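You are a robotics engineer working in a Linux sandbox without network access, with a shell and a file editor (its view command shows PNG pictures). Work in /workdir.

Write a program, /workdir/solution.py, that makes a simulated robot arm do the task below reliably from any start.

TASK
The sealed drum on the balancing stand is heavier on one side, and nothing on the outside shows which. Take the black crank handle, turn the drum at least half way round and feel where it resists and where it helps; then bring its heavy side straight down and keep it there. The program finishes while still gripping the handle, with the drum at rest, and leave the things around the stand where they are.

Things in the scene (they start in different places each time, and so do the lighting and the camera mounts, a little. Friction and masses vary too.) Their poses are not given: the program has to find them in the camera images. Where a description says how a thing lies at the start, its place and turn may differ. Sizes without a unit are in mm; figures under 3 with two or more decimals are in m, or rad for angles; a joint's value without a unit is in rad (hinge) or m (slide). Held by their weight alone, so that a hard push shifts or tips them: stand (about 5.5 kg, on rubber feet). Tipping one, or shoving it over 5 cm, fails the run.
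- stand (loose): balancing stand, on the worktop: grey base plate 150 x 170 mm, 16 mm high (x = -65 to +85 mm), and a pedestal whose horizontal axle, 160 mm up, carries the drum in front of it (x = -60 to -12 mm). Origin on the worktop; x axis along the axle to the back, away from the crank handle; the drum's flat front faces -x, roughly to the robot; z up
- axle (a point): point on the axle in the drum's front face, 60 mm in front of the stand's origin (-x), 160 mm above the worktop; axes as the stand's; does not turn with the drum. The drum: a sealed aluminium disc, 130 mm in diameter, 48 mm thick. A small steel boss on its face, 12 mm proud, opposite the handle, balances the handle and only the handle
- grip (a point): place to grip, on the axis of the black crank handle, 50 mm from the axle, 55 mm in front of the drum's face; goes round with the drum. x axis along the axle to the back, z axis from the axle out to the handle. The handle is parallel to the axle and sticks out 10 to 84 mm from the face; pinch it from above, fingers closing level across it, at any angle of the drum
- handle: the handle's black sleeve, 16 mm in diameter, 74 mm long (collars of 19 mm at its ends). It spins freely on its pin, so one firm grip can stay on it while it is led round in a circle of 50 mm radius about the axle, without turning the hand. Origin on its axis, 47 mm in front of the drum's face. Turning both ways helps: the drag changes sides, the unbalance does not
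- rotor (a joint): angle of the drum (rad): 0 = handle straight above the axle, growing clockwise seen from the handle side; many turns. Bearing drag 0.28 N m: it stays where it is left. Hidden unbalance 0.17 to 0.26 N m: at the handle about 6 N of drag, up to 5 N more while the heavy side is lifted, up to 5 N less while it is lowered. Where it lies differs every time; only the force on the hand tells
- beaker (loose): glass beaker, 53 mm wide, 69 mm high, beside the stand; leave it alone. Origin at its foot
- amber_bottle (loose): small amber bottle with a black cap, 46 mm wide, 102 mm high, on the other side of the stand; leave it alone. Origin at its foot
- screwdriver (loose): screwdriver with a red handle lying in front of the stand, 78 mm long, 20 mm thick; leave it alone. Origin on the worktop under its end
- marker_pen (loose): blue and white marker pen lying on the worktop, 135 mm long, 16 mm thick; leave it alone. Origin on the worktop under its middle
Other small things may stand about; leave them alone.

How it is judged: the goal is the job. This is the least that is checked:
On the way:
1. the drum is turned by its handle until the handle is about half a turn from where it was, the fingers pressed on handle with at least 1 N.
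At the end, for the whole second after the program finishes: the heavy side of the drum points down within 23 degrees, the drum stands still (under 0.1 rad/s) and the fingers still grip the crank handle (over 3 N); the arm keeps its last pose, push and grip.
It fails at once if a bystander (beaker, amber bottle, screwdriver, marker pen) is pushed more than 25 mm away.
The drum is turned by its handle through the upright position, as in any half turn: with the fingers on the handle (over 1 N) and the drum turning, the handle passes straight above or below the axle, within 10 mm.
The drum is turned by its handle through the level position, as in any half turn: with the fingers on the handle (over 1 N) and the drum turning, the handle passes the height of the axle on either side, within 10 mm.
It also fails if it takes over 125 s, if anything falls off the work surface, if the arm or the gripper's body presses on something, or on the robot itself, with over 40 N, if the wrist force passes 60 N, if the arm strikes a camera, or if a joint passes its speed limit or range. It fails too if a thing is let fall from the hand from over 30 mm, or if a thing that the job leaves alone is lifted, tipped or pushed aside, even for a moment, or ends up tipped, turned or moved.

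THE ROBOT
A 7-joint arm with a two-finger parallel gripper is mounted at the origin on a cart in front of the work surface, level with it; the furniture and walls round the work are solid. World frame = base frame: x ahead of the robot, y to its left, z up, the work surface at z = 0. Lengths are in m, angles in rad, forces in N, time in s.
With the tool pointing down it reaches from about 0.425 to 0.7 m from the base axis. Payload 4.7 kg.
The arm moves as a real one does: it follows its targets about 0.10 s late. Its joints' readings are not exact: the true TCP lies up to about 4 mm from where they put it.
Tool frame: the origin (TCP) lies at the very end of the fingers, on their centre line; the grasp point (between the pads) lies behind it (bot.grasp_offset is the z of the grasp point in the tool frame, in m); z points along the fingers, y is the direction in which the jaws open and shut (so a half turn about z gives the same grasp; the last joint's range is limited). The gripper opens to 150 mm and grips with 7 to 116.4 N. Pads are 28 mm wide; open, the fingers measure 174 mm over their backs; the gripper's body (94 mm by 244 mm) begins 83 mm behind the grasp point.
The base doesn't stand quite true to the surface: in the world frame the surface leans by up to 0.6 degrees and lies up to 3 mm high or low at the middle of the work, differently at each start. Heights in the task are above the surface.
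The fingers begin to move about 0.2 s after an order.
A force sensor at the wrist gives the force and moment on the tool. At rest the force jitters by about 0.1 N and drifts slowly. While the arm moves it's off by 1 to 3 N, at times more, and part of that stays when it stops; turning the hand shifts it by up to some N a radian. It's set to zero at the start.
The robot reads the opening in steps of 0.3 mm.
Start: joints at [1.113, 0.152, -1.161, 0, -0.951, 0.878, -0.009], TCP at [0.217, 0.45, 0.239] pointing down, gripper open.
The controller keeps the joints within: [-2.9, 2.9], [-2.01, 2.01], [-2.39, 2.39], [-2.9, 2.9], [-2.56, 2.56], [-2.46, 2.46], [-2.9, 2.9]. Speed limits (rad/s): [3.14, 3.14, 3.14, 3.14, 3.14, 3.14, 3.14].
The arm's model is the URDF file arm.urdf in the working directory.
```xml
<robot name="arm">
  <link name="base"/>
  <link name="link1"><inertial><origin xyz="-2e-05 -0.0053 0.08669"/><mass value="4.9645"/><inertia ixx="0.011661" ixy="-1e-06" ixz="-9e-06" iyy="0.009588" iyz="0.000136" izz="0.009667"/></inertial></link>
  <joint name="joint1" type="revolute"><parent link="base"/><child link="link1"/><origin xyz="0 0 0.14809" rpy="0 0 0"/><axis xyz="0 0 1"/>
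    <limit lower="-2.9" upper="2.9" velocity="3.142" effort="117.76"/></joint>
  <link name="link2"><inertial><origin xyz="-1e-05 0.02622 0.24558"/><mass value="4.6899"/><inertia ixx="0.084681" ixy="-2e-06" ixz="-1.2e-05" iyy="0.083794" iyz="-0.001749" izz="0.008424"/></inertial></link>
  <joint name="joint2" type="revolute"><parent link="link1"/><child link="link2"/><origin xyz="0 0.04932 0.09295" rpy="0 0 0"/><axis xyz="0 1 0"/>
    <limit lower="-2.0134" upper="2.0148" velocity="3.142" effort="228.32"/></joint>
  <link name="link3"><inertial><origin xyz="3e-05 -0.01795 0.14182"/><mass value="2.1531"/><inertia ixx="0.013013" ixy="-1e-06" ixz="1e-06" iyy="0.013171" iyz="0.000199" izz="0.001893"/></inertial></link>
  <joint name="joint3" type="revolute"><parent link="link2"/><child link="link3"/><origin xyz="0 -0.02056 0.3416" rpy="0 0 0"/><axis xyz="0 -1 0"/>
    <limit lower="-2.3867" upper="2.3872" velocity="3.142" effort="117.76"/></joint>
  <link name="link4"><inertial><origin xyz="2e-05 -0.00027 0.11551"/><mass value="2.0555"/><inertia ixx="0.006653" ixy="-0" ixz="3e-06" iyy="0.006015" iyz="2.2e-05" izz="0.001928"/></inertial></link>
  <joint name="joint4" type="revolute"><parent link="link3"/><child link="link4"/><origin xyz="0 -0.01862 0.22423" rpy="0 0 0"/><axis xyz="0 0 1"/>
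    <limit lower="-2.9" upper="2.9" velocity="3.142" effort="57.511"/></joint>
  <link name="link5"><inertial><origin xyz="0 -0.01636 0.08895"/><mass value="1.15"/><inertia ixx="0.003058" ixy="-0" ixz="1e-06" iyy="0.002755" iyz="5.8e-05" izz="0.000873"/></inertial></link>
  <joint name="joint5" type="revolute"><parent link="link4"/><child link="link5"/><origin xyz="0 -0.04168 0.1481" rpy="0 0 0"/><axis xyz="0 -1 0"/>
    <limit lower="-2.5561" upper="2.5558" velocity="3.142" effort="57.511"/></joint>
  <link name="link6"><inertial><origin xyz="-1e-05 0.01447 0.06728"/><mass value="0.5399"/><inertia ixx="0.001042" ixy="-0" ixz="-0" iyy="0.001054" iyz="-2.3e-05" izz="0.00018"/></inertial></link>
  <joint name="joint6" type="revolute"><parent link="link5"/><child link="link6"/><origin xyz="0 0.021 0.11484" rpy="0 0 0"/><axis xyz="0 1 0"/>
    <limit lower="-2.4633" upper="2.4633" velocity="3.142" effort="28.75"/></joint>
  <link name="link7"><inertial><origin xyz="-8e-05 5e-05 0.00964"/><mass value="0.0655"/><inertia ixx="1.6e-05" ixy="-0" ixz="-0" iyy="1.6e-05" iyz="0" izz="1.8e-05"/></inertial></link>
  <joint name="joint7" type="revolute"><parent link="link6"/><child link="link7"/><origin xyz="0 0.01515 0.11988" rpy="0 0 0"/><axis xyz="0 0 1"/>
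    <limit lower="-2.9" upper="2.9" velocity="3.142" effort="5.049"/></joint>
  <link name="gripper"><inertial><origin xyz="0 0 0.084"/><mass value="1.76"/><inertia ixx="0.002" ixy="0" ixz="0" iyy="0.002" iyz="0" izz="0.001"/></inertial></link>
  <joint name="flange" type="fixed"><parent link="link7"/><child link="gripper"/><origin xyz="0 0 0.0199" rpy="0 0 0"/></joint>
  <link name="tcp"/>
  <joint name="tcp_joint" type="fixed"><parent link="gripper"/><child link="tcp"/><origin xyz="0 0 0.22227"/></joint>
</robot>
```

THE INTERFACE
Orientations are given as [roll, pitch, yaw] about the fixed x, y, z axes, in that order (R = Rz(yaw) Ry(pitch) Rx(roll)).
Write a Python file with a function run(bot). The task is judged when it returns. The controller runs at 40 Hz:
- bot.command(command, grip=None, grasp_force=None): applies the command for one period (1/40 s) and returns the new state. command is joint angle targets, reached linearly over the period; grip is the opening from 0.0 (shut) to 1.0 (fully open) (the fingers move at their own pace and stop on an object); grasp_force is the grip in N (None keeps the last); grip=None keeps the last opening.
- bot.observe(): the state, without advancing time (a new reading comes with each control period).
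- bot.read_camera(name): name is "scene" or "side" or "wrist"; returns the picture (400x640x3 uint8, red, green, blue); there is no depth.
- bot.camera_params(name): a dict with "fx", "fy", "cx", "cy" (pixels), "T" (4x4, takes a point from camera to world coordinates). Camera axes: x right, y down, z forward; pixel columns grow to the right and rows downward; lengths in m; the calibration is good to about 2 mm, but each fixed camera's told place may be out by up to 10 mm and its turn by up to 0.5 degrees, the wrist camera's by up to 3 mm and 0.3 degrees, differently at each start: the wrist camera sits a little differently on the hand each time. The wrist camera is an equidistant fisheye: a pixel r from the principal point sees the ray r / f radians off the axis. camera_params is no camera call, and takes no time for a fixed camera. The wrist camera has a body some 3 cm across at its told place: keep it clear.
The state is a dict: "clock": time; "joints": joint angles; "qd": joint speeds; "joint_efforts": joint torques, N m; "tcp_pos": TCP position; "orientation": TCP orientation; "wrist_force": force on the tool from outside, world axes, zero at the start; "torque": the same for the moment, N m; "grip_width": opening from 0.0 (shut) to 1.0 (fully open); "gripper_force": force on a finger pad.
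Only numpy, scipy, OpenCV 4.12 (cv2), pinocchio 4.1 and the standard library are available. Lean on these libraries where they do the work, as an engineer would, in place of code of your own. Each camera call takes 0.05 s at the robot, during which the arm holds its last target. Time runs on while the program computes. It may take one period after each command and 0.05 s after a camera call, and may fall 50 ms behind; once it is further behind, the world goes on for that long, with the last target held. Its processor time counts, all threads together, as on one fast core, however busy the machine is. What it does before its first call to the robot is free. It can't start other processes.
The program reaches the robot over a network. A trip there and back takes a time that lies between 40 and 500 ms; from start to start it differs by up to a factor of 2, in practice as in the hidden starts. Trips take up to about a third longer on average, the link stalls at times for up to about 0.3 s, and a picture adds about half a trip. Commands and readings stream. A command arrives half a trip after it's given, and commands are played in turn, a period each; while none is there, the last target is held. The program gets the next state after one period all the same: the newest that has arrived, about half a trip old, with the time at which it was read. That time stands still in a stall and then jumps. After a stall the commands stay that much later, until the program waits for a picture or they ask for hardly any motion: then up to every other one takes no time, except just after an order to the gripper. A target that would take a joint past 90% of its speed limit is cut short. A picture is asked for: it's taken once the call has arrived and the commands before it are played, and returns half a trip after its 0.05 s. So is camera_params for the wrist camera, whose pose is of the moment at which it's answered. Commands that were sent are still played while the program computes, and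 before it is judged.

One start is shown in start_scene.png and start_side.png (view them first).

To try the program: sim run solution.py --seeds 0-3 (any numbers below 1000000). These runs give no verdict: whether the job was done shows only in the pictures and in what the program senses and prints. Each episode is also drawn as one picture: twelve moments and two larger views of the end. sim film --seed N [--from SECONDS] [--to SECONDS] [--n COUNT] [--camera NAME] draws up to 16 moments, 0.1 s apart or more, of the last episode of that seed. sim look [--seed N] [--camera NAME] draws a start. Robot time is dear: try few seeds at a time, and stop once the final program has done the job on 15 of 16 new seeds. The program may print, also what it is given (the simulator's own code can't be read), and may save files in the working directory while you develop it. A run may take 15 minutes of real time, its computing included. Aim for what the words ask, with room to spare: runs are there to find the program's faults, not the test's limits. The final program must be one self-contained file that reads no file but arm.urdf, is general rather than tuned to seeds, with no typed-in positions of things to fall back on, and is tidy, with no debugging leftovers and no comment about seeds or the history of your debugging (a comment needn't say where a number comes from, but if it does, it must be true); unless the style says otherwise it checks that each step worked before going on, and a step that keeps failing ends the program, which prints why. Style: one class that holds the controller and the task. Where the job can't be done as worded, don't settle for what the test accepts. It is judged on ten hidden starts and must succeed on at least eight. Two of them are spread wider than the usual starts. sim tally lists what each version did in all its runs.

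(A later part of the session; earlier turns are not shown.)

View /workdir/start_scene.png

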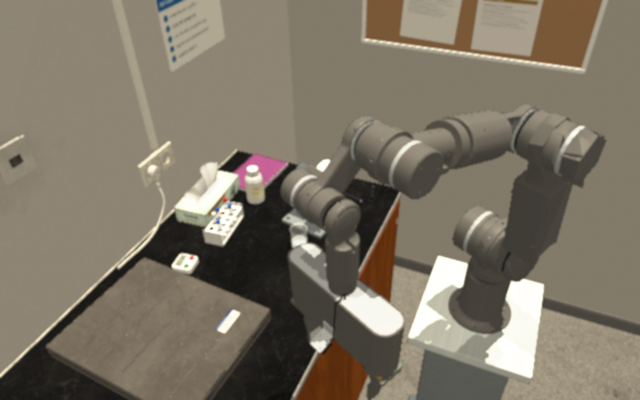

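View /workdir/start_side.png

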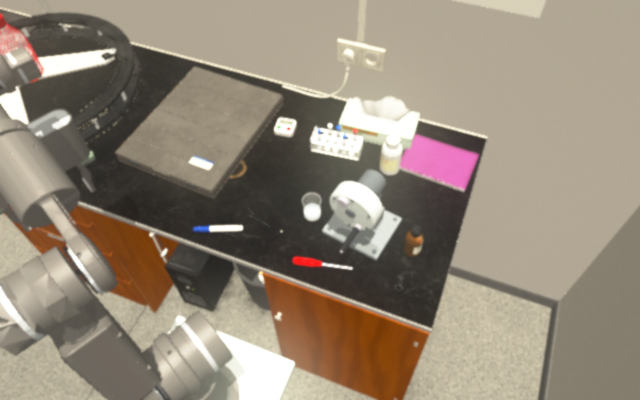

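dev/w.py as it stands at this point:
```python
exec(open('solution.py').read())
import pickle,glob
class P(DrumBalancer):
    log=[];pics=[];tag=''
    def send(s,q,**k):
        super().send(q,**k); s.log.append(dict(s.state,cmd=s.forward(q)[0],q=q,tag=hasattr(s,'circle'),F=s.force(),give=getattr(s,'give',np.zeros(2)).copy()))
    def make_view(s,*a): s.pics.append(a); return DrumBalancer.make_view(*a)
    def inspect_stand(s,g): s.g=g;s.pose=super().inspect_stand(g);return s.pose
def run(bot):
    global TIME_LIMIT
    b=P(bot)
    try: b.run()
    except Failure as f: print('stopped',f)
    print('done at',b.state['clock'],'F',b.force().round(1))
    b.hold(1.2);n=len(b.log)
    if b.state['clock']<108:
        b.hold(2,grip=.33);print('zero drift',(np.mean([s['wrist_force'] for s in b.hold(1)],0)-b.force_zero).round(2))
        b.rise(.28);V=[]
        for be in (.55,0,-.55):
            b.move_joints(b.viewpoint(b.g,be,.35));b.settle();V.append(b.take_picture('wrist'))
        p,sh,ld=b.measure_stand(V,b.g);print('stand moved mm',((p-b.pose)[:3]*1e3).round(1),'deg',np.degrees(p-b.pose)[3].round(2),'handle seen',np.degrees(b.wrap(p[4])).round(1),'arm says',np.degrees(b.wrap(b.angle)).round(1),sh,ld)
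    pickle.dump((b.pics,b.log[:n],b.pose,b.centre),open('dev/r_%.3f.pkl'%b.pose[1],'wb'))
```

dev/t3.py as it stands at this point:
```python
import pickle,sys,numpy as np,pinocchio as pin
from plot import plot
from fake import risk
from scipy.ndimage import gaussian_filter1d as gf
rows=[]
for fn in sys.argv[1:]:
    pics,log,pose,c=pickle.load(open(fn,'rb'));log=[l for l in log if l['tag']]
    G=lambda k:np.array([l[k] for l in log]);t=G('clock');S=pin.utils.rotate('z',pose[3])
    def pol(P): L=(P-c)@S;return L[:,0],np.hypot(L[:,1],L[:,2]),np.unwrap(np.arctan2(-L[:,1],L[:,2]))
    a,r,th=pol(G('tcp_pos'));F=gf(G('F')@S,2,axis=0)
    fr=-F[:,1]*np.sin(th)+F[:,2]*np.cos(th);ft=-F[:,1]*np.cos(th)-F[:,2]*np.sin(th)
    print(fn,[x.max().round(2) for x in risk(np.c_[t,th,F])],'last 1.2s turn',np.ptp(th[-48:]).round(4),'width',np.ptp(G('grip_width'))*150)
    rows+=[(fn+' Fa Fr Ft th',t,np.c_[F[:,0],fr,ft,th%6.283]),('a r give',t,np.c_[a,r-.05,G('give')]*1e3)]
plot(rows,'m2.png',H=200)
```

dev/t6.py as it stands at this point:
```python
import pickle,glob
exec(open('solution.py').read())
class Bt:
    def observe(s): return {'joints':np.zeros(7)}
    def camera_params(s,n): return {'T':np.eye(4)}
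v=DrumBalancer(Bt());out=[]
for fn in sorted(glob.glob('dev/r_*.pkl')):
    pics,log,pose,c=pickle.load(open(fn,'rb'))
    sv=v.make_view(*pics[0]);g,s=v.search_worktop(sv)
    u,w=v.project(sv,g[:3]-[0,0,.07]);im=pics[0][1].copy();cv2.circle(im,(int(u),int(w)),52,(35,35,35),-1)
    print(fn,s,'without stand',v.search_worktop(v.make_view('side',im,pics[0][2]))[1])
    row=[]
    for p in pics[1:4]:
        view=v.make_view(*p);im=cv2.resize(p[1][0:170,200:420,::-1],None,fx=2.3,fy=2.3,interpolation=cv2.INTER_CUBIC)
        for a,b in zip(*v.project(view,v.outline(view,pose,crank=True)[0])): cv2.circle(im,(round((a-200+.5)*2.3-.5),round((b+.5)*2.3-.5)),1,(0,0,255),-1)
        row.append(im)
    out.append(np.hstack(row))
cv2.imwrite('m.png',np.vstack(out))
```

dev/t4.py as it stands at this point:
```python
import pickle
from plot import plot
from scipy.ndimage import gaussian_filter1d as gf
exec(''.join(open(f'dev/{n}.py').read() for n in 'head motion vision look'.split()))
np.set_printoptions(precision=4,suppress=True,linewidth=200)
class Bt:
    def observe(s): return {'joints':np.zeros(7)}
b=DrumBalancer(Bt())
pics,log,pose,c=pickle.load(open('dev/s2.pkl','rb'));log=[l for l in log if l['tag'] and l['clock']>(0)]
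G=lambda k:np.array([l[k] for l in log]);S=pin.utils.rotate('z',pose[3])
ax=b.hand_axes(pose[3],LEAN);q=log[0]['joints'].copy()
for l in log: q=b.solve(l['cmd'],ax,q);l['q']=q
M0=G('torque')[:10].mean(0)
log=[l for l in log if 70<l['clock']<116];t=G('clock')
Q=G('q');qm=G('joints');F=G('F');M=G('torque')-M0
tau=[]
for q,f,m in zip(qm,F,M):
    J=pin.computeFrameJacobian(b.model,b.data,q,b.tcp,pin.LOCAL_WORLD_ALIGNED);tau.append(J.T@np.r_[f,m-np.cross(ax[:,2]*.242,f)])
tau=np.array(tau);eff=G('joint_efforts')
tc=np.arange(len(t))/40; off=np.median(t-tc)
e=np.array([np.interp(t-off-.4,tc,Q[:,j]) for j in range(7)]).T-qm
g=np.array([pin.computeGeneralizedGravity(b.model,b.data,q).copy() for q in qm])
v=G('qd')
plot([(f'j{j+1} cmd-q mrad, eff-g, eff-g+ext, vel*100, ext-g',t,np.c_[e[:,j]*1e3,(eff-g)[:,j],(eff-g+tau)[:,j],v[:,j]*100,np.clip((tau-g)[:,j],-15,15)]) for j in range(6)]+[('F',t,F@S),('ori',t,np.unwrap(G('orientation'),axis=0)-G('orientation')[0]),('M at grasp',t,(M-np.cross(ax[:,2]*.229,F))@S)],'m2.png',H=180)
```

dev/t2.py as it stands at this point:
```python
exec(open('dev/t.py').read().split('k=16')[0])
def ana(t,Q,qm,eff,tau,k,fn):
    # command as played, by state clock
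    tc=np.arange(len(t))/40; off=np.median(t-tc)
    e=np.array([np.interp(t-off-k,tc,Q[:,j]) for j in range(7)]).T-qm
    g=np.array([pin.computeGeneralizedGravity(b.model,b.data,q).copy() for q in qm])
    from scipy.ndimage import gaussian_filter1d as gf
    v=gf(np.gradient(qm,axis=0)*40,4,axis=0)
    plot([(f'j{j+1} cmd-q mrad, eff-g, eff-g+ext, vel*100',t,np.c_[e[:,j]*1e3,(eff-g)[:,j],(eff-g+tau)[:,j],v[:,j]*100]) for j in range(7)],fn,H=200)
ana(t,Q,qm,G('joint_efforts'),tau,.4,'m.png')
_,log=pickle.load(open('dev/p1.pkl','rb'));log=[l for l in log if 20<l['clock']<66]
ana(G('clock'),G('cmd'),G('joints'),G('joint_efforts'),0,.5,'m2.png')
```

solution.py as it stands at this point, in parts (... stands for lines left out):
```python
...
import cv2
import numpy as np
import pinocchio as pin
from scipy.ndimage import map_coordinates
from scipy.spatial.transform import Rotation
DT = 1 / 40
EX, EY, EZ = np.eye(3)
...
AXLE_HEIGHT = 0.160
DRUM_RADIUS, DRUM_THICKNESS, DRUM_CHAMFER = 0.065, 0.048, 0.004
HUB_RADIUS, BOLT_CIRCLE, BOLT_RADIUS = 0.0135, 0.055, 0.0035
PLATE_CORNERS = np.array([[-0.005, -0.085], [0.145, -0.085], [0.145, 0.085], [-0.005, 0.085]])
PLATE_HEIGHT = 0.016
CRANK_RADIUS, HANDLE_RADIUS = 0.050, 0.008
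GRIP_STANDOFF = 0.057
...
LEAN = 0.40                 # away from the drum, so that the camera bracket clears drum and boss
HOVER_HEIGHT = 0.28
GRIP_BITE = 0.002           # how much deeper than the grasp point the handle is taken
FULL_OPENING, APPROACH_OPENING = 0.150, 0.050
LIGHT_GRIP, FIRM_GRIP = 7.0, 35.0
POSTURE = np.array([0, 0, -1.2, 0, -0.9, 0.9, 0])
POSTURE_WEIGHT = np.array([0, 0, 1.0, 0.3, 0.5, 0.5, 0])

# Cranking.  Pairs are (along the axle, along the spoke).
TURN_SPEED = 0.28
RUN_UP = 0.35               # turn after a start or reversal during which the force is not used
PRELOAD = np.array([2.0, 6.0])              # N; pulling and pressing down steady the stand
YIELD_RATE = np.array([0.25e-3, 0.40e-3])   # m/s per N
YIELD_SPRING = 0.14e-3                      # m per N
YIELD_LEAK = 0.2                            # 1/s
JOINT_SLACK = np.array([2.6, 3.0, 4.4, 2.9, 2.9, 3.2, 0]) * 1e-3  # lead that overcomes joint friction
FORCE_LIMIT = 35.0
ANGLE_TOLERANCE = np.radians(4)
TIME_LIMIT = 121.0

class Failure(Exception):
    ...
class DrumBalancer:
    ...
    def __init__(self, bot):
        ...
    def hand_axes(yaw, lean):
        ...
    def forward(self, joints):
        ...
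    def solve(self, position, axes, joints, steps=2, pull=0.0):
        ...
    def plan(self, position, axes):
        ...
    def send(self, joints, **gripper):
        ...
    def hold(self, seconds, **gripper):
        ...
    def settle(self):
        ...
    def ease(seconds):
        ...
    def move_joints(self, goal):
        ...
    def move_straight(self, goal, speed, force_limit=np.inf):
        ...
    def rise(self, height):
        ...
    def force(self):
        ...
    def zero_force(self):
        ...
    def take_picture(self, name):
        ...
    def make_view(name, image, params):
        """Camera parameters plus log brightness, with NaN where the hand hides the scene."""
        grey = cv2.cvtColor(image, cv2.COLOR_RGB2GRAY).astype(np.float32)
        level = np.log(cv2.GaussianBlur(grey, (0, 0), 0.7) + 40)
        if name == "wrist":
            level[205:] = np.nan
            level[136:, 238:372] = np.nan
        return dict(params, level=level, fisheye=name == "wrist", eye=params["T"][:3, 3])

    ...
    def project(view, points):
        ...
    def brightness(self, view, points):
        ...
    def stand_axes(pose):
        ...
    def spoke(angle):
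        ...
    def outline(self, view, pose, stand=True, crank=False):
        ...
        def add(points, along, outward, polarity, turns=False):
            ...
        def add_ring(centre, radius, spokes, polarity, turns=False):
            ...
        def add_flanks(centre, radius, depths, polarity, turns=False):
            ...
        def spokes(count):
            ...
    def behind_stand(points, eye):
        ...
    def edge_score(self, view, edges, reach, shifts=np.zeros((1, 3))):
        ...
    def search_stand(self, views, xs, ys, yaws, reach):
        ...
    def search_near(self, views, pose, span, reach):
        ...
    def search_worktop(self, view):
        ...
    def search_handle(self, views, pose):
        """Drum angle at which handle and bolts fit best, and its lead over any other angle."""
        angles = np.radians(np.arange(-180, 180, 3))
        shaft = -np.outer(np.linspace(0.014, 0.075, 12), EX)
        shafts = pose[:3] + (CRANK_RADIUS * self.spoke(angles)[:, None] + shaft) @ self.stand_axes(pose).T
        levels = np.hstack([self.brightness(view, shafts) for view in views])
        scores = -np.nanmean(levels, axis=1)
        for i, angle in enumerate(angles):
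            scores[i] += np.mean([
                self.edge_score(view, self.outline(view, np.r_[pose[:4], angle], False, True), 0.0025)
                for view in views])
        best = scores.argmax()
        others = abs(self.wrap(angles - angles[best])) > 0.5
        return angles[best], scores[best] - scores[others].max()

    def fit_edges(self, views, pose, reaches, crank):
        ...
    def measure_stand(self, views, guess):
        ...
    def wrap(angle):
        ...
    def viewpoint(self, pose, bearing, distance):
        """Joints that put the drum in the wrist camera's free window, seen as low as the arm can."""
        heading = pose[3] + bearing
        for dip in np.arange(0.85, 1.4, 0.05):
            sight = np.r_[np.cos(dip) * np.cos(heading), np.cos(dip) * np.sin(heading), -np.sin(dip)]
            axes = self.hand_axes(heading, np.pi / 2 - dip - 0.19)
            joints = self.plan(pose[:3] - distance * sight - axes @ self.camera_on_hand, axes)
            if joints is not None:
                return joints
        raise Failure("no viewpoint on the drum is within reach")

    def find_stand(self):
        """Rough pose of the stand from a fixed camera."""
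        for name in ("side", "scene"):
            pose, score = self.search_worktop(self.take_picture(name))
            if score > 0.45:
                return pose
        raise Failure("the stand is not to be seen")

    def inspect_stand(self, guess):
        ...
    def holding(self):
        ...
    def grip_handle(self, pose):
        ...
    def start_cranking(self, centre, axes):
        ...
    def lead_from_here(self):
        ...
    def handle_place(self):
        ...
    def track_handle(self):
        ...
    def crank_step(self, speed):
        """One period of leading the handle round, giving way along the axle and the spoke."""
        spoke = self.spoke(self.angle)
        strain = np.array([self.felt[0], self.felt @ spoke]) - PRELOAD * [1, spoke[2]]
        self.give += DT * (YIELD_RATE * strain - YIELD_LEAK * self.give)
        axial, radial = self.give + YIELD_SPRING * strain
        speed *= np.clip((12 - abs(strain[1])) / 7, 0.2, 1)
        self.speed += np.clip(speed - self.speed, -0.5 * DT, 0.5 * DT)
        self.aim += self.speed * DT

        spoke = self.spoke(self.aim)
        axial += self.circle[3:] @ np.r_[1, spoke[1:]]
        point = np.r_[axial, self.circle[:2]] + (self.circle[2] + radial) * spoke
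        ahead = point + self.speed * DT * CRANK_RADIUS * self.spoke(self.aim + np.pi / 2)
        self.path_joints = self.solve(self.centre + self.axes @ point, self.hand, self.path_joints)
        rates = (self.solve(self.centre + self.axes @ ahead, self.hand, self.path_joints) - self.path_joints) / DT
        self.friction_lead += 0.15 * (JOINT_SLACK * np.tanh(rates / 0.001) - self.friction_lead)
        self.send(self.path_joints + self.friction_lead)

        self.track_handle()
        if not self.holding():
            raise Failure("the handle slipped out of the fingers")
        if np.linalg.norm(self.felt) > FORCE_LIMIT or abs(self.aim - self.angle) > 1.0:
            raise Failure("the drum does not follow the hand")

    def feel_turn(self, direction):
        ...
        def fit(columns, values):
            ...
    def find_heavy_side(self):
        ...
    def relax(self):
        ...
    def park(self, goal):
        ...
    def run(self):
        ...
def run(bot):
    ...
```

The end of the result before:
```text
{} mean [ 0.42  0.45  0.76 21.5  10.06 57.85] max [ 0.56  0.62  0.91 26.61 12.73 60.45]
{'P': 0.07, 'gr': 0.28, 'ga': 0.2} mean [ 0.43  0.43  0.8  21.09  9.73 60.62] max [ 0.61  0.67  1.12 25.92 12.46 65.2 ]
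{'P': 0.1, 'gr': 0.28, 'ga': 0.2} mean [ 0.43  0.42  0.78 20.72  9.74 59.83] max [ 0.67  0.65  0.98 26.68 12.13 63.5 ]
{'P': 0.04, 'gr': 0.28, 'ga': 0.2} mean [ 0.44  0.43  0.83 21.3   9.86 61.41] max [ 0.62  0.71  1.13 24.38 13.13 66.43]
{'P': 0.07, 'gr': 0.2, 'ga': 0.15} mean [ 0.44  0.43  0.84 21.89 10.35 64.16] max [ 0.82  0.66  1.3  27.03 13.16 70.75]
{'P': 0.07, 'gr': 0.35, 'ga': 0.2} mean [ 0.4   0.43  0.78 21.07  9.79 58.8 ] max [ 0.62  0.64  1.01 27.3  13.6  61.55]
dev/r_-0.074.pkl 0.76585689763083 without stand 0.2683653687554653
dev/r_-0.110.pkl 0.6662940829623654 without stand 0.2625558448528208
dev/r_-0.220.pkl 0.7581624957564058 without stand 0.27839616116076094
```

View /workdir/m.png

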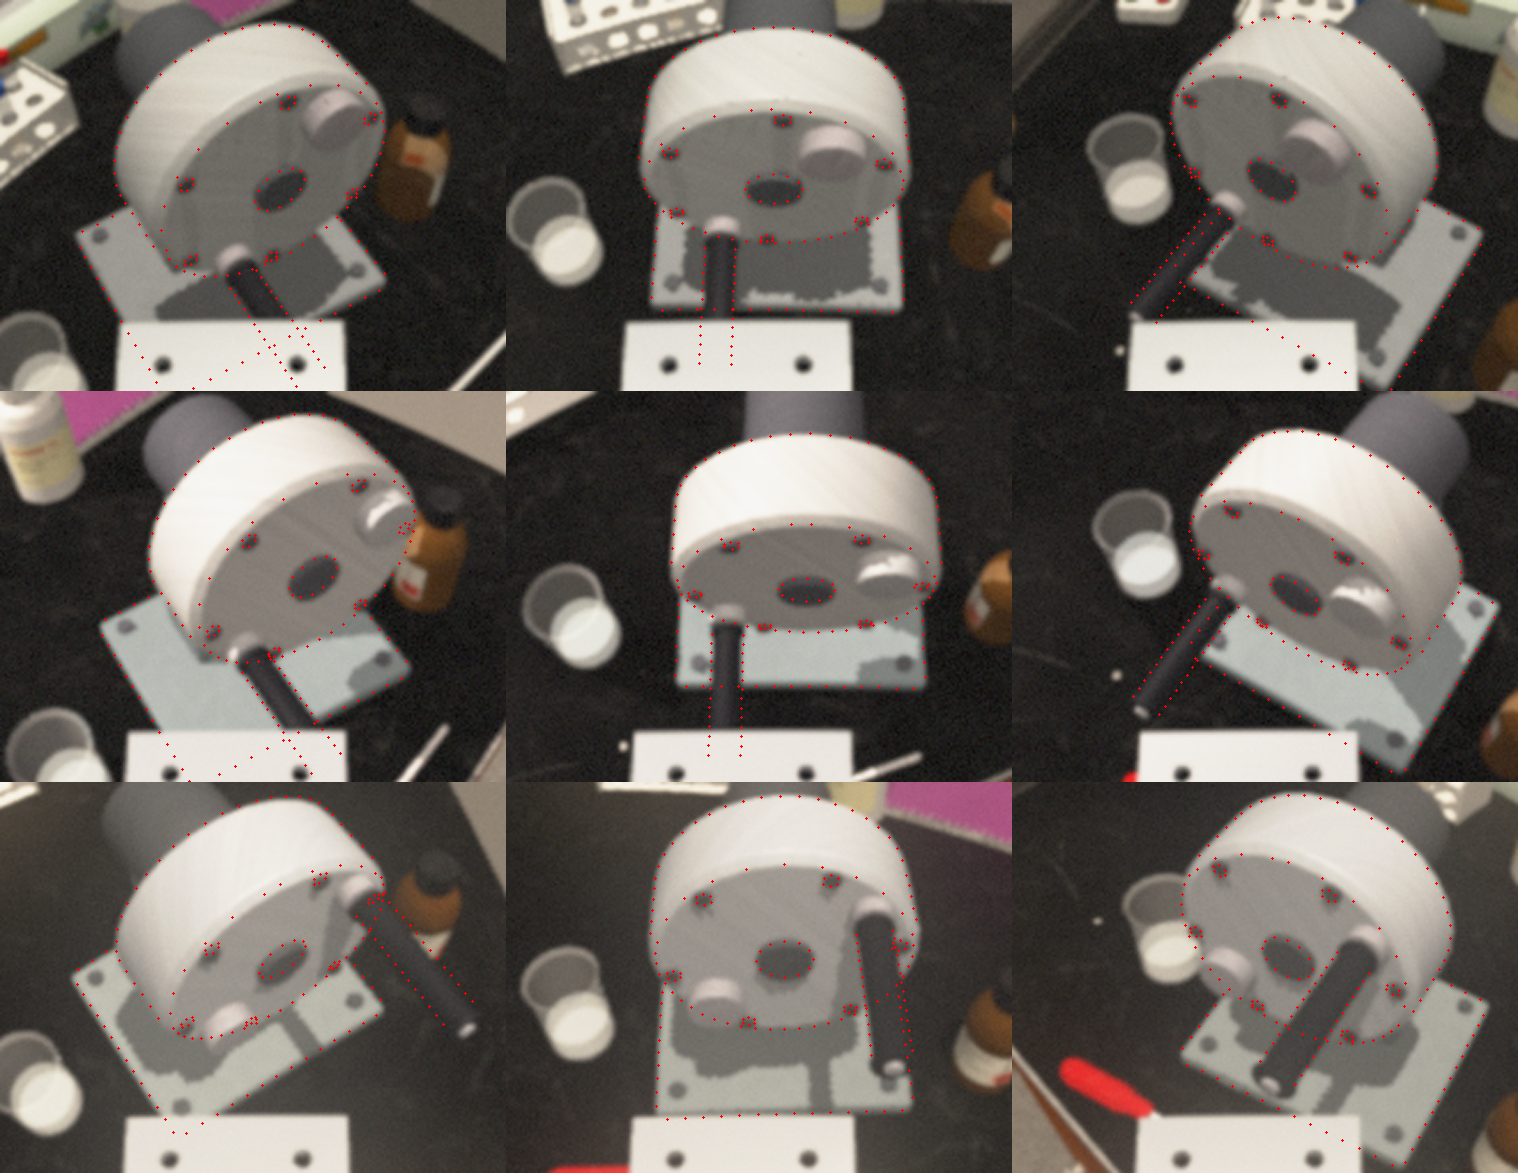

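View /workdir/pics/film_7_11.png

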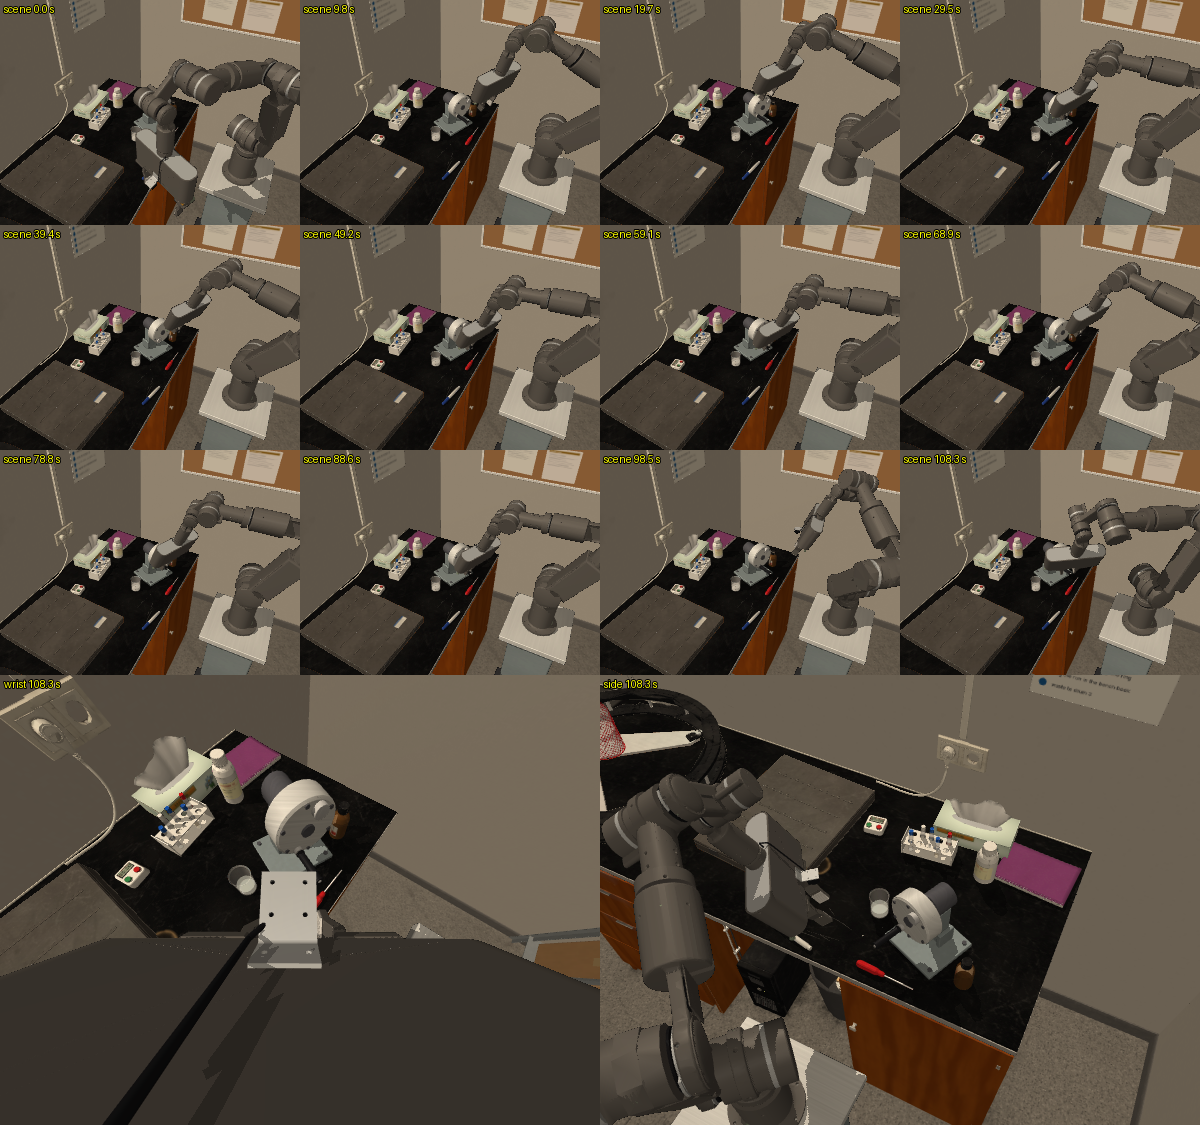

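```bash
cd /workdir; cp solution.py dev/v1.py; python - <<'E'
s=open('solution.py').read()
old=s[s.index('        """Drum angle at which handle and bolts fit best'):s.index('        for i, angle in enumerate(angles):')]
new='''        """Drum angle at which the dark sleeve, its bright root and the bolts fit best,
        and its lead in score over any clearly different angle."""
        angles = np.radians(np.arange(-180, 180, 3))
        shaft = -np.outer(np.r_[0.005, np.linspace(0.016, 0.075, 12)], EX)
        shafts = pose[:3] + (CRANK_RADIUS * self.spoke(angles)[:, None] + shaft) @ self.stand_axes(pose).T
        levels = np.stack([self.brightness(view, shafts) for view in views])
        root_contrast = np.nan_to_num(np.tanh((levels[..., 0] - levels[..., 1]) / 0.5))
        scores = 0.5 * root_contrast.mean(axis=0) - np.nanmean(levels[..., 1:], axis=(0, 2))
'''
s=s.replace(old,new).replace("level[136:, 238:372]","level[133:, 238:372]").replace("score > 0.45","score > 0.4")
s=s.replace("[0.25e-3, 0.40e-3]","[0.20e-3, 0.30e-3]").replace("YIELD_SPRING = 0.14e-3","YIELD_SPRING = 0.08e-3").replace("TURN_SPEED = 0.28","TURN_SPEED = 0.29")
open('solution.py','w').write(s)
E
cat > dev/t7.py <<'E'
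import pickle,glob
for f in ('dev/v1.py','solution.py'):
  exec(open(f).read())
  class Bt:
    def observe(s): return {'joints':np.zeros(7)}
    def camera_params(s,n): return {'T':np.eye(4)}
  v=DrumBalancer(Bt());print(f)
  for fn in sorted(glob.glob('dev/r_*.pkl'))+['dev/s1.pkl','dev/s2.pkl']:
    pics,log,pose,c=pickle.load(open(fn,'rb'))
    for k in range(1,len(pics)-2,3):
        p,sh,ld=v.measure_stand([v.make_view(*p) for p in pics[k:k+3]],pose+[.02,-.02,0,.12,0]);print('  ',(p-pose)[:4].round(4),np.degrees(p[4]).round(),round(sh,2),round(ld,2))
E
python dev/t7.py; rm dev/r_*.pkl;  sim run dev/w.py --seeds 3,7,15 ; python dev/t3.py dev/r_*.pkl
```

View /workdir/m2.png

```text
dev/v1.py
   [ 0.  0. -0.  0.] -145.0 0.65 0.39
   [-0.0001 -0.     -0.     -0.0035] 26.0 0.69 0.52
   [-0.      0.      0.     -0.0002] -127.0 0.65 0.35
   [ 0.0002 -0.0007 -0.     -0.0009] -154.0 0.67 0.45
   [-0.  0.  0.  0.] 51.0 0.63 0.27
   [-0.0001 -0.0001 -0.0003 -0.0021] -16.0 0.7 0.62
   [-0. -0.  0. -0.] -67.0 0.59 0.39
   [-0.0001  0.      0.0001 -0.0001] 36.0 0.65 0.5
solution.py
   [-0.0001 -0.      0.      0.0004] -145.0 0.66 0.4
   [-0.0002 -0.      0.0001 -0.0036] 26.0 0.69 0.53
   [-0.0001  0.      0.0001  0.0002] -127.0 0.65 0.59
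   [ 0.0002 -0.0007  0.     -0.    ] -153.0 0.67 0.69
   [ 0.0001  0.0001 -0.0001 -0.0003] 51.0 0.64 0.22
   [-0.0002 -0.0002 -0.0002 -0.0013] -17.0 0.67 0.56
   [-0.0002  0.      0.0002  0.0005] -67.0 0.59 0.58
   [-0.0001  0.0001  0.0001 -0.0001] 36.0 0.66 0.51
seed 3: ran (116.83 s, 1.47 s of it while the program computed)
  peaks (forces smoothed over 0.04 s; joint_speed as a share of its limit): {'wrist_N': 24.93, 'joint_speed': 0.35}
  printed:
    axle at [ 0.512 -0.073  0.158], heading -12 deg, handle at -145 deg (fit 0.66, lead 0.40)
    turn +1: drag 5.8 N, unbalance 4.4 N at 153 deg from the handle
    turn -1: drag 5.7 N, unbalance 4.5 N at 155 deg from the handle
    heavy side down: drum at rest +0.1 deg from the angle felt
    done at 98.55 F [4.  2.5 4. ]
    zero drift [-0.03  0.15 -0.  ]
    stand moved mm [-0.2 -0.1  0.1] deg -0.24 handle seen 26.1 arm says 25.9 0.6680327868852459 0.54260397
seed 7: ran (102.27 s, 1.49 s of it while the program computed)
  peaks (forces smoothed over 0.04 s; joint_speed as a share of its limit): {'wrist_N': 16.18, 'joint_speed': 0.33}
  printed:
    axle at [ 0.559 -0.002  0.16 ], heading -21 deg, handle at -72 deg (fit 0.62, lead 0.34)
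    turn +1: drag 5.8 N, unbalance 3.3 N at -44 deg from the handle
    turn -1: drag 5.8 N, unbalance 3.4 N at -42 deg from the handle
    heavy side down: drum at rest -0.7 deg from the angle felt
    done at 83.925 F [0.5 2.  6.2]
    zero drift [-0.23 -0.46 -0.22]
    stand moved mm [-0.9 -1.4 -0.3] deg 0.5 handle seen -137.6 arm says -137.9 0.6794055201698513 0.5211935
seed 15: ran (109.0 s, 1.79 s of it while the program computed)
  peaks (forces smoothed over 0.04 s; joint_speed as a share of its limit): {'wrist_N': 26.36, 'joint_speed': 0.32}
  printed:
    axle at [0.5   0.057 0.158], heading -19 deg, handle at 26 deg (fit 0.63, lead 0.62)
    turn +1: drag 5.7 N, unbalance 4.7 N at 55 deg from the handle
    turn -1: drag 5.8 N, unbalance 4.8 N at 54 deg from the handle
    heavy side down: drum at rest +0.0 deg from the angle felt
    done at 91.5167 F [1.3 0.3 7.5]
    zero drift [-0.19 -0.09  0.23]
    stand moved mm [ 0.9  1.9 -0.3] deg -0.8 handle seen 125.9 arm says 125.2 0.6215644820295984 0.5639117
seed 3 drawn, picture: /workdir/pics/film_10_3.png
seed 7 drawn, picture: /workdir/pics/film_10_7.png
seed 15 drawn, picture: /workdir/pics/film_10_15.png
3 run
dev/r_-0.002.pkl [np.float64(0.28), np.float64(0.34), np.float64(0.63)] last 1.2s turn 0.0008 width 0.29307815417444694
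dev/r_-0.073.pkl [np.float64(0.2), np.float64(0.47), np.float64(0.56)] last 1.2s turn 0.0007 width 0.29307815417444694
dev/r_0.057.pkl [np.float64(0.76), np.float64(0.55), np.float64(1.15)] last 1.2s turn 0.0005 width 0.29307815417444694
```

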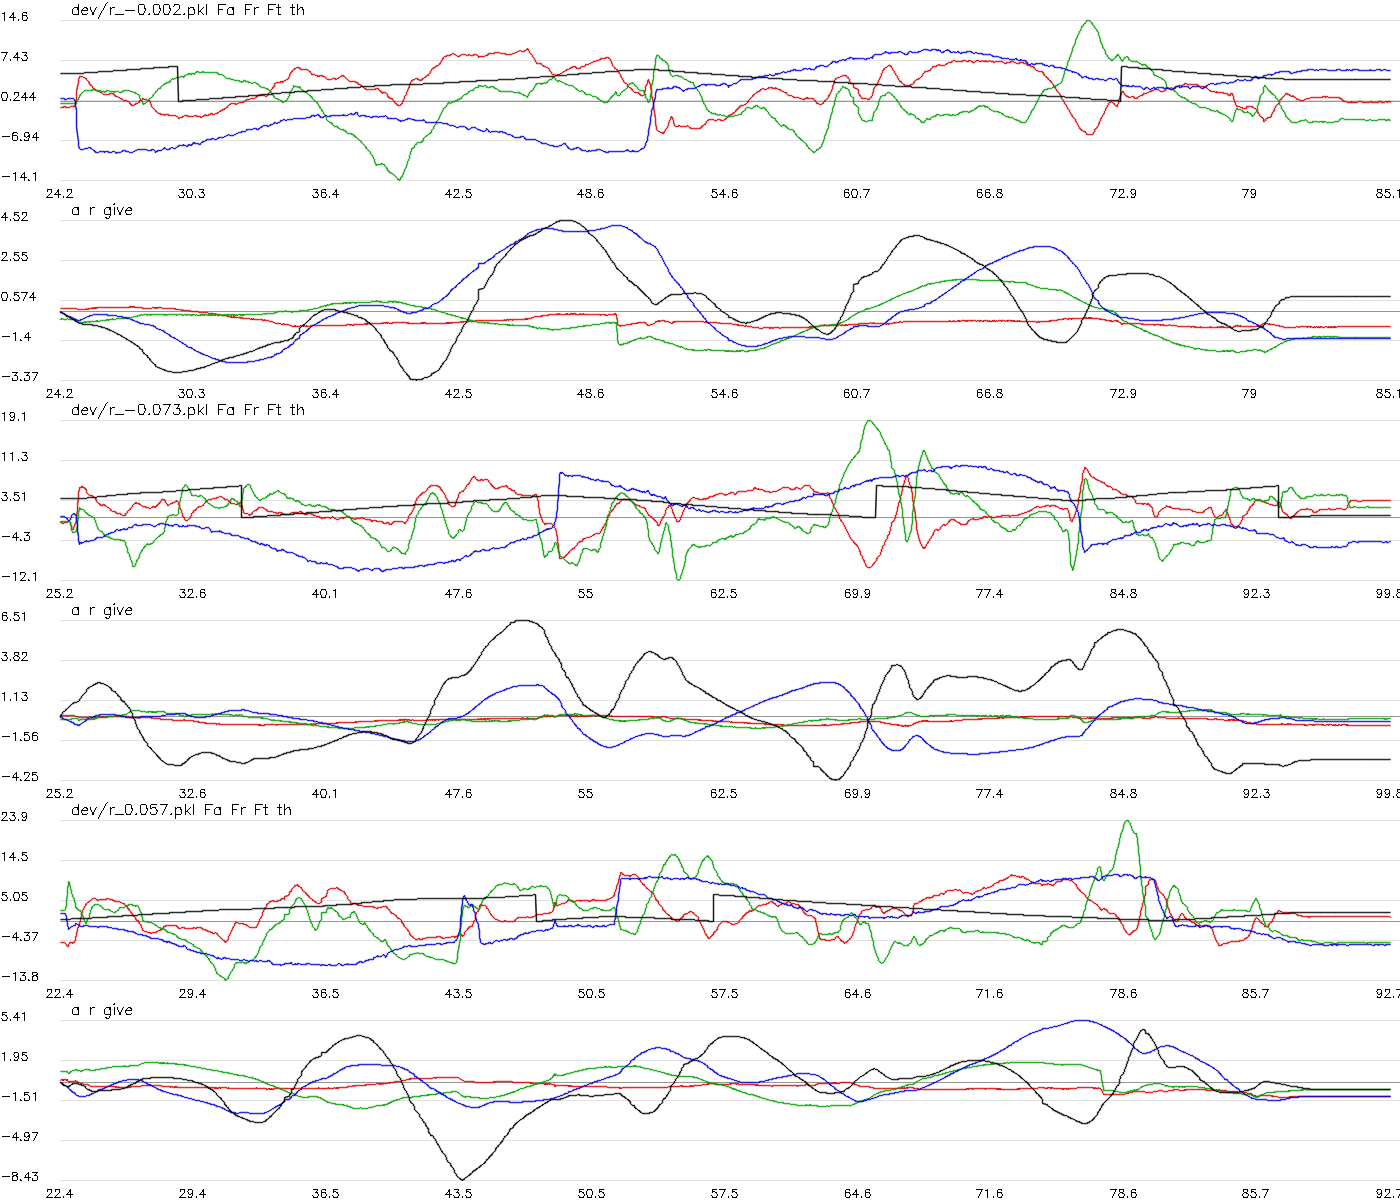

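```bash
cd /workdir; cat > dev/t8.py <<'E'
import pickle,glob,numpy as np,pinocchio as pin
_,log=pickle.load(open('dev/p1.pkl','rb'))
m=lambda a,b:np.mean([l['wrist_force'] for l in log if a<l['clock']<b],0)
z=m(20.8,21.9);print('free air bias while circling',(m(23,42)-z).round(2),(m(45,64)-z).round(2))
for fn in glob.glob('dev/r_*.pkl'):
    pics,log,pose,c=pickle.load(open(fn,'rb'));S=pin.utils.rotate('z',pose[3])
    i=[l['tag'] for l in log].index(True);k=max(j for j in range(i) if log[j]['grip_width']>.3)
    M0=np.mean([l['torque'] for l in log[k-25:k-3]],0)
    F=np.array([l['F'] for l in log[i:]])@S;M=(np.array([l['torque'] for l in log[i:]])-M0)@S
    x=np.linalg.lstsq(np.c_[M[:,0],F[:,2],np.ones(len(F))],F[:,1],rcond=None)[0];print(fn,'lever',(1/x[0]).round(3),'Fy bias vs moment',x[2].round(2))
E
python dev/t8.py
sed -i 's/\[0.20e-3, 0.30e-3\]/[0.27e-3, 0.35e-3]/; s/YIELD_SPRING = 0.08e-3/YIELD_SPRING = 0.10e-3/; s/np.array(\[2.0, 6.0\])  /np.array([1.5, 6.0])  /' solution.py; cat solution.py | sed -n 1,150p
```

```text
free air bias while circling [-0.2  -0.05  0.18] [-0.19 -0.02  0.15]
dev/r_-0.073.pkl lever 0.211 Fy bias vs moment -0.16
dev/r_0.057.pkl lever 0.21 Fy bias vs moment -0.13
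dev/r_-0.002.pkl lever 0.205 Fy bias vs moment -0.28
"""Find the heavy side of a balancing drum by feel and bring it to the bottom.

The stand is located by matching its outline in the side camera and then in three
wrist views.  The handle is pinched from above and led round once each way, giving
way to any force that does not turn the drum.  The force along the circle is split
into bearing drag and unbalance, and the drum is turned to put the unbalance down.
"""
import cv2
import numpy as np
import pinocchio as pin
from scipy.ndimage import map_coordinates
from scipy.spatial.transform import Rotation

DT = 1 / 40
EX, EY, EZ = np.eye(3)

# The stand, in the axle's frame (m).  Its pose is (x, y, z, yaw, drum angle).
AXLE_HEIGHT = 0.160
DRUM_RADIUS, DRUM_THICKNESS, DRUM_CHAMFER = 0.065, 0.048, 0.004
HUB_RADIUS, BOLT_CIRCLE, BOLT_RADIUS = 0.0135, 0.055, 0.0035
PLATE_CORNERS = np.array([[-0.005, -0.085], [0.145, -0.085], [0.145, 0.085], [-0.005, 0.085]])
PLATE_HEIGHT = 0.016
CRANK_RADIUS, HANDLE_RADIUS = 0.050, 0.008
GRIP_STANDOFF = 0.057

# The hand.
LEAN = 0.40                 # away from the drum, so that the camera bracket clears drum and boss
HOVER_HEIGHT = 0.28
GRIP_BITE = 0.002           # how much deeper than the grasp point the handle is taken
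FULL_OPENING, APPROACH_OPENING = 0.150, 0.050
LIGHT_GRIP, FIRM_GRIP = 7.0, 35.0
POSTURE = np.array([0, 0, -1.2, 0, -0.9, 0.9, 0])
POSTURE_WEIGHT = np.array([0, 0, 1.0, 0.3, 0.5, 0.5, 0])

# Cranking.  Pairs are (along the axle, along the spoke).
TURN_SPEED = 0.29
RUN_UP = 0.35               # turn after a start or reversal during which the force is not used
PRELOAD = np.array([1.5, 6.0])              # N; pulling and pressing down steady the stand
YIELD_RATE = np.array([0.27e-3, 0.35e-3])   # m/s per N
YIELD_SPRING = 0.10e-3                      # m per N
YIELD_LEAK = 0.2                            # 1/s
JOINT_SLACK = np.array([2.6, 3.0, 4.4, 2.9, 2.9, 3.2, 0]) * 1e-3  # lead that overcomes joint friction
FORCE_LIMIT = 35.0
ANGLE_TOLERANCE = np.radians(4)
TIME_LIMIT = 121.0


class Failure(Exception):
    """A step did not work."""


class DrumBalancer:
    """Arm controller and task."""

    def __init__(self, bot):
        self.bot = bot
        self.model = pin.buildModelFromUrdf("arm.urdf")
        self.data = self.model.createData()
        self.tcp = self.model.getFrameId("tcp")
        self.state = bot.observe()
        self.target = np.array(self.state["joints"])
        self.force_zero = np.zeros(3)
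        position, axes = self.forward(self.target)
        self.camera_on_hand = (bot.camera_params("wrist")["T"][:3, 3] - position) @ axes

    # ------------------------------------------------------------------ moving

    @staticmethod
    def hand_axes(yaw, lean):
        """Fingers down and leaning towards the heading yaw, jaws level, camera in front."""
        return Rotation.from_euler("ZY", [yaw, np.pi - lean]).as_matrix()

    def forward(self, joints):
        pin.framesForwardKinematics(self.model, self.data, joints)
        frame = self.data.oMf[self.tcp]
        return frame.translation.copy(), frame.rotation.copy()

    def solve(self, position, axes, joints, steps=2, pull=0.0):
        """Inverse kinematics; pull draws the spare joint freedom towards a relaxed posture."""
        joints = joints.copy()
        for i in range(steps):
            at, turn = self.forward(joints)
            error = np.r_[position - at, pin.log3(axes @ turn.T)]
            jacobian = pin.computeFrameJacobian(self.model, self.data, joints, self.tcp, pin.LOCAL_WORLD_ALIGNED)
            inverse = jacobian.T @ np.linalg.inv(jacobian @ jacobian.T + 1e-6 * np.eye(6))
            wish = pull * POSTURE_WEIGHT * (POSTURE - joints) * (i < steps - 4)
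            change = wish + inverse @ (error - jacobian @ wish)
            joints += change * min(1.0, 0.3 / (abs(change).max() + 1e-12))
        return joints

    def plan(self, position, axes):
        """Joint angles for a pose, or None if the arm would be cramped or out of reach."""
        seed = POSTURE.copy()
        seed[0] = np.arctan2(position[1], position[0])
        joints = self.solve(position, axes, seed, steps=60, pull=0.4)
        reached = np.linalg.norm(self.forward(joints)[0] - position) < 1e-4
        roomy = (abs(joints) < self.model.upperPositionLimit - 0.2).all() and joints[1] > -0.7
        return joints if reached and roomy else None

    def send(self, joints, **gripper):
        if (abs(joints) > self.model.upperPositionLimit - 0.03).any():
            raise Failure("a joint is at the end of its range")
        if self.state["clock"] > TIME_LIMIT:
            raise Failure("out of time")
        self.target = joints
        self.state = self.bot.command(joints, **gripper)

    def hold(self, seconds, **gripper):
        """Stay put; returns the states read meanwhile."""
        states = []
        for _ in range(round(seconds / DT)):
            self.send(self.target, **gripper)
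            states.append(self.state)
        return states

    def settle(self):
        """Wait until the readings show the arm at its target."""
        for _ in range(round(3 / DT)):
            self.send(self.target)
            if abs(self.state["joints"] - self.target).max() < 0.002 and abs(self.state["qd"]).max() < 0.02:
                return
        raise Failure("the arm does not reach its target")

    @staticmethod
    def ease(seconds):
        t = np.linspace(0, 1, round(seconds / DT) + 1)[1:]
        return t * t * (3 - 2 * t)

    def move_joints(self, goal):
        start = self.target
        for s in self.ease(max(0.8, 1.5 * abs(goal - start).max())):
            self.send(start + s * (goal - start))

    def move_straight(self, goal, speed, force_limit=np.inf):
        """Straight line without turning the hand; False if the hand met something on the way."""
        start, axes = self.forward(self.target)
        for s in self.ease(max(0.8, 1.5 * np.linalg.norm(goal - start) / speed)):
            self.send(self.solve(start + s * (goal - start), axes, self.target))
            if np.linalg.norm(self.force()) > force_limit:
                return False
        return True

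    def rise(self, height):
        position = self.forward(self.target)[0]
        if position[2] < height:
            self.move_straight(np.r_[position[:2], height], 0.15)

    def force(self):
        return self.state["wrist_force"] - self.force_zero
```

```bash
cd /workdir; python - <<'E'
s=open('solution.py').read()
s=s.replace("upperPositionLimit - 0.2).all() and joints[1] > -0.7","upperPositionLimit - 0.2).all()")
s=s.replace("            if joints is not None:\n                return joints","            if joints is not None and joints[1] > MAX_SHOULDER_BACK:\n                return joints")
s=s.replace("POSTURE = np","MAX_SHOULDER_BACK = -0.7    # further back, the wrist nears the base axis and swings wide between views\nPOSTURE = np",1)
s=s.replace("abs(self.aim - self.angle) > 1.0","abs(self.aim - self.angle) > 1.2")
open('solution.py','w').write(s)
import pickle,glob,numpy as np,pinocchio as pin
for fn in glob.glob('dev/r_*.pkl'):
    pics,log,pose,c=pickle.load(open(fn,'rb'));log=[l for l in log if l['tag']]
    print(max(np.linalg.norm(l['cmd']-l['tcp_pos']) for l in log)/.05)
E
sim run solution.py --seeds 1001-1004
```

```text
0.4457062851262598
0.6366389651394277
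0.49628981072725553
seed 1001: ran (89.82 s, 0.85 s of it while the program computed)
  peaks (forces smoothed over 0.04 s; joint_speed as a share of its limit): {'wrist_N': 20.24, 'joint_speed': 0.32}
  printed:
    axle at [ 0.53  -0.143  0.155], heading 3 deg, handle at -152 deg (fit 0.69, lead 0.67)
    turn +1: drag 5.7 N, unbalance 4.8 N at 75 deg from the handle
    turn -1: drag 5.7 N, unbalance 5.0 N at 75 deg from the handle
    heavy side down: drum at rest +0.2 deg from the angle felt
seed 1002: ran (84.91 s, 1.07 s of it while the program computed)
  peaks (forces smoothed over 0.04 s; joint_speed as a share of its limit): {'wrist_N': 19.37, 'joint_speed': 0.36}
  printed:
    axle at [ 0.452 -0.186  0.161], heading -4 deg, handle at -58 deg (fit 0.67, lead 0.30)
    turn +1: drag 5.7 N, unbalance 3.5 N at -160 deg from the handle
    turn -1: drag 5.7 N, unbalance 3.4 N at -160 deg from the handle
    heavy side down: drum at rest -0.3 deg from the angle felt
seed 1003: ran (93.88 s, 1.01 s of it while the program computed)
  peaks (forces smoothed over 0.04 s; joint_speed as a share of its limit): {'wrist_N': 18.63, 'joint_speed': 0.32}
  printed:
    axle at [ 0.576 -0.134  0.158], heading -10 deg, handle at 91 deg (fit 0.61, lead 0.33)
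    turn +1: drag 5.8 N, unbalance 4.1 N at -99 deg from the handle
    turn -1: drag 5.7 N, unbalance 3.9 N at -100 deg from the handle
    heavy side down: drum at rest -0.0 deg from the angle felt
seed 1004: ran (94.46 s, 1.2 s of it while the program computed)
  peaks (forces smoothed over 0.04 s; joint_speed as a share of its limit): {'wrist_N': 14.46, 'joint_speed': 0.32}
  printed:
    axle at [ 0.482 -0.169  0.158], heading -29 deg, handle at 44 deg (fit 0.69, lead 0.54)
    turn +1: drag 5.8 N, unbalance 3.9 N at -58 deg from the handle
    turn -1: drag 5.8 N, unbalance 4.0 N at -58 deg from the handle
    heavy side down: drum at rest +0.2 deg from the angle felt
seed 1001 drawn, picture: /workdir/pics/film_14_1001.png
seed 1002 drawn, picture: /workdir/pics/film_14_1002.png
seed 1003 drawn, picture: /workdir/pics/film_14_1003.png
seed 1004 drawn, picture: /workdir/pics/film_14_1004.png
4 run
```

View /workdir/pics/film_14_1004.png

```bash
cd /workdir; sim run solution.py --seeds 1005-1010
```

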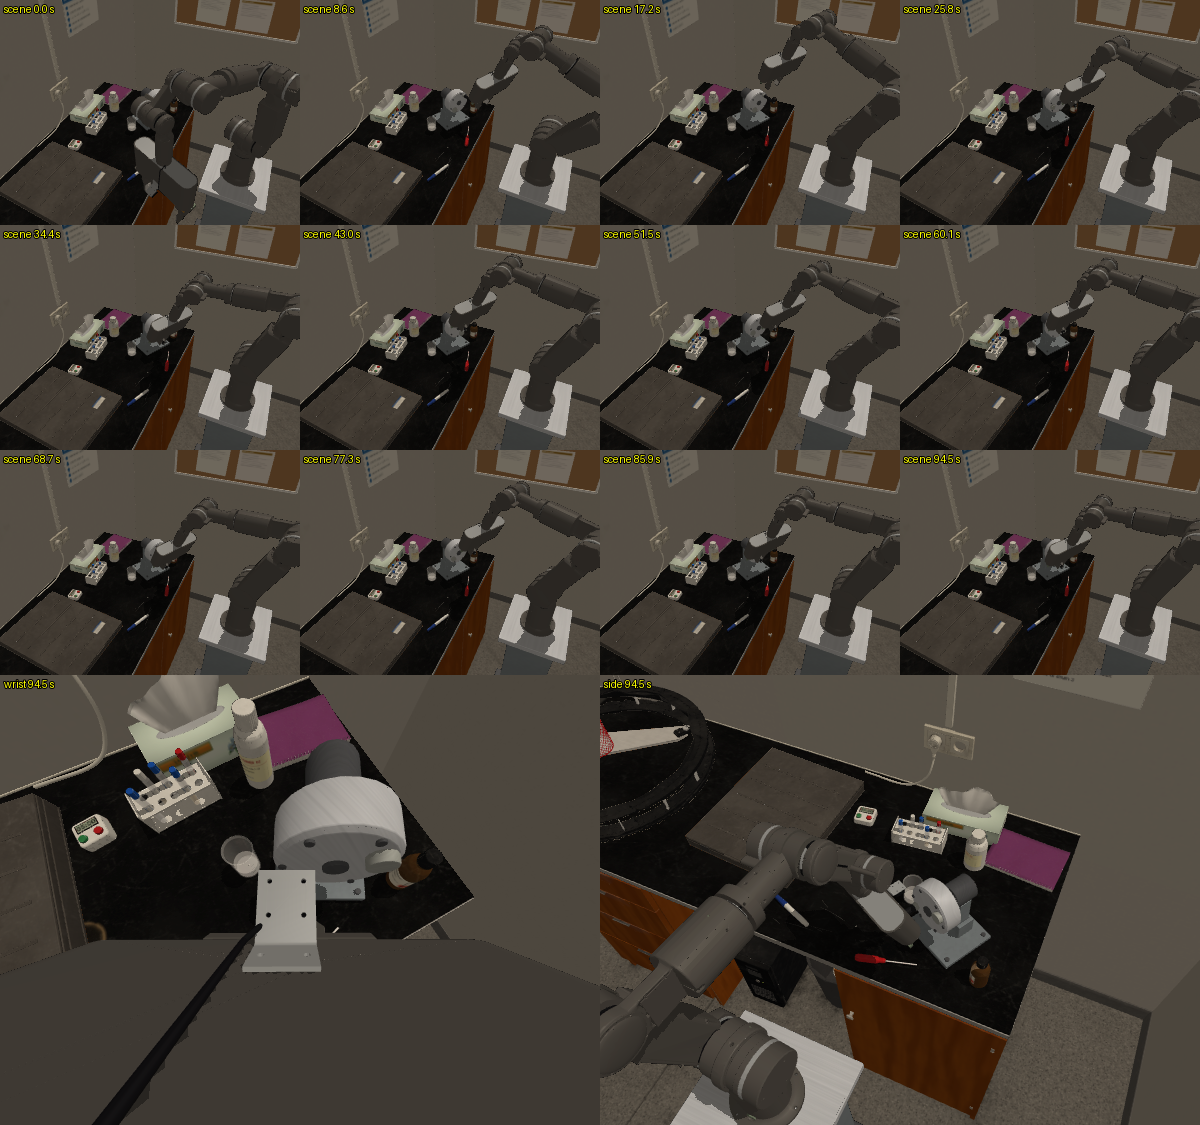

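```text
seed 1005: ran (93.48 s, 1.01 s of it while the program computed)
  peaks (forces smoothed over 0.04 s; joint_speed as a share of its limit): {'wrist_N': 24.55, 'joint_speed': 0.32}
  printed:
    axle at [ 0.518 -0.001  0.16 ], heading 1 deg, handle at 121 deg (fit 0.63, lead 0.50)
    turn +1: drag 5.7 N, unbalance 3.8 N at -9 deg from the handle
    turn -1: drag 5.8 N, unbalance 3.9 N at -9 deg from the handle
    heavy side down: drum at rest -1.0 deg from the angle felt
seed 1006: ran (84.11 s, 1.02 s of it while the program computed)
  peaks (forces smoothed over 0.04 s; joint_speed as a share of its limit): {'wrist_N': 16.79, 'joint_speed': 0.33}
  printed:
    axle at [ 0.487 -0.153  0.158], heading -35 deg, handle at 109 deg (fit 0.64, lead 0.78)
    turn +1: drag 5.7 N, unbalance 4.4 N at 115 deg from the handle
    turn -1: drag 5.7 N, unbalance 4.5 N at 115 deg from the handle
    heavy side down: drum at rest +0.8 deg from the angle felt
seed 1007: ran (92.31 s, 1.01 s of it while the program computed)
  peaks (forces smoothed over 0.04 s; joint_speed as a share of its limit): {'wrist_N': 15.86, 'joint_speed': 0.35}
  printed:
    axle at [ 0.512 -0.09   0.158], heading -25 deg, handle at 32 deg (fit 0.69, lead 0.73)
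    turn +1: drag 5.7 N, unbalance 4.0 N at -38 deg from the handle
    turn -1: drag 5.8 N, unbalance 3.9 N at -38 deg from the handle
    heavy side down: drum at rest +0.8 deg from the angle felt
seed 1008: ran (42.29 s, 0.98 s of it while the program computed)
  peaks (forces smoothed over 0.04 s; joint_speed as a share of its limit): {'wrist_N': 44.27, 'joint_speed': 0.33}
  printed:
    axle at [ 0.463 -0.146  0.161], heading -2 deg, handle at 174 deg (fit 0.72, lead 0.37)
    stopped: the drum does not follow the hand
seed 1009: ran (92.12 s, 1.13 s of it while the program computed)
  peaks (forces smoothed over 0.04 s; joint_speed as a share of its limit): {'wrist_N': 20.44, 'joint_speed': 0.32}
  printed:
    axle at [ 0.524 -0.221  0.155], heading -6 deg, handle at 118 deg (fit 0.66, lead 0.51)
    turn +1: drag 5.7 N, unbalance 4.6 N at -139 deg from the handle
    turn -1: drag 5.7 N, unbalance 4.6 N at -139 deg from the handle
    heavy side down: drum at rest -0.3 deg from the angle felt
seed 1010: ran (98.07 s, 0.92 s of it while the program computed)
  peaks (forces smoothed over 0.04 s; joint_speed as a share of its limit): {'wrist_N': 34.49, 'joint_speed': 0.32}
  printed:
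    axle at [ 0.5   -0.143  0.159], heading -7 deg, handle at 126 deg (fit 0.63, lead 0.57)
    turn +1: drag 6.4 N, unbalance 6.4 N at -97 deg from the handle
    turn -1: drag 6.0 N, unbalance 4.1 N at -88 deg from the handle
    heavy side down: drum at rest -0.0 deg from the angle felt
seed 1005 drawn, picture: /workdir/pics/film_20_1005.png
seed 1006 drawn, picture: /workdir/pics/film_20_1006.png
seed 1007 drawn, picture: /workdir/pics/film_20_1007.png
seed 1008 drawn, picture: /workdir/pics/film_20_1008.png
seed 1009 drawn, picture: /workdir/pics/film_20_1009.png
seed 1010 drawn, picture: /workdir/pics/film_20_1010.png
6 run
```

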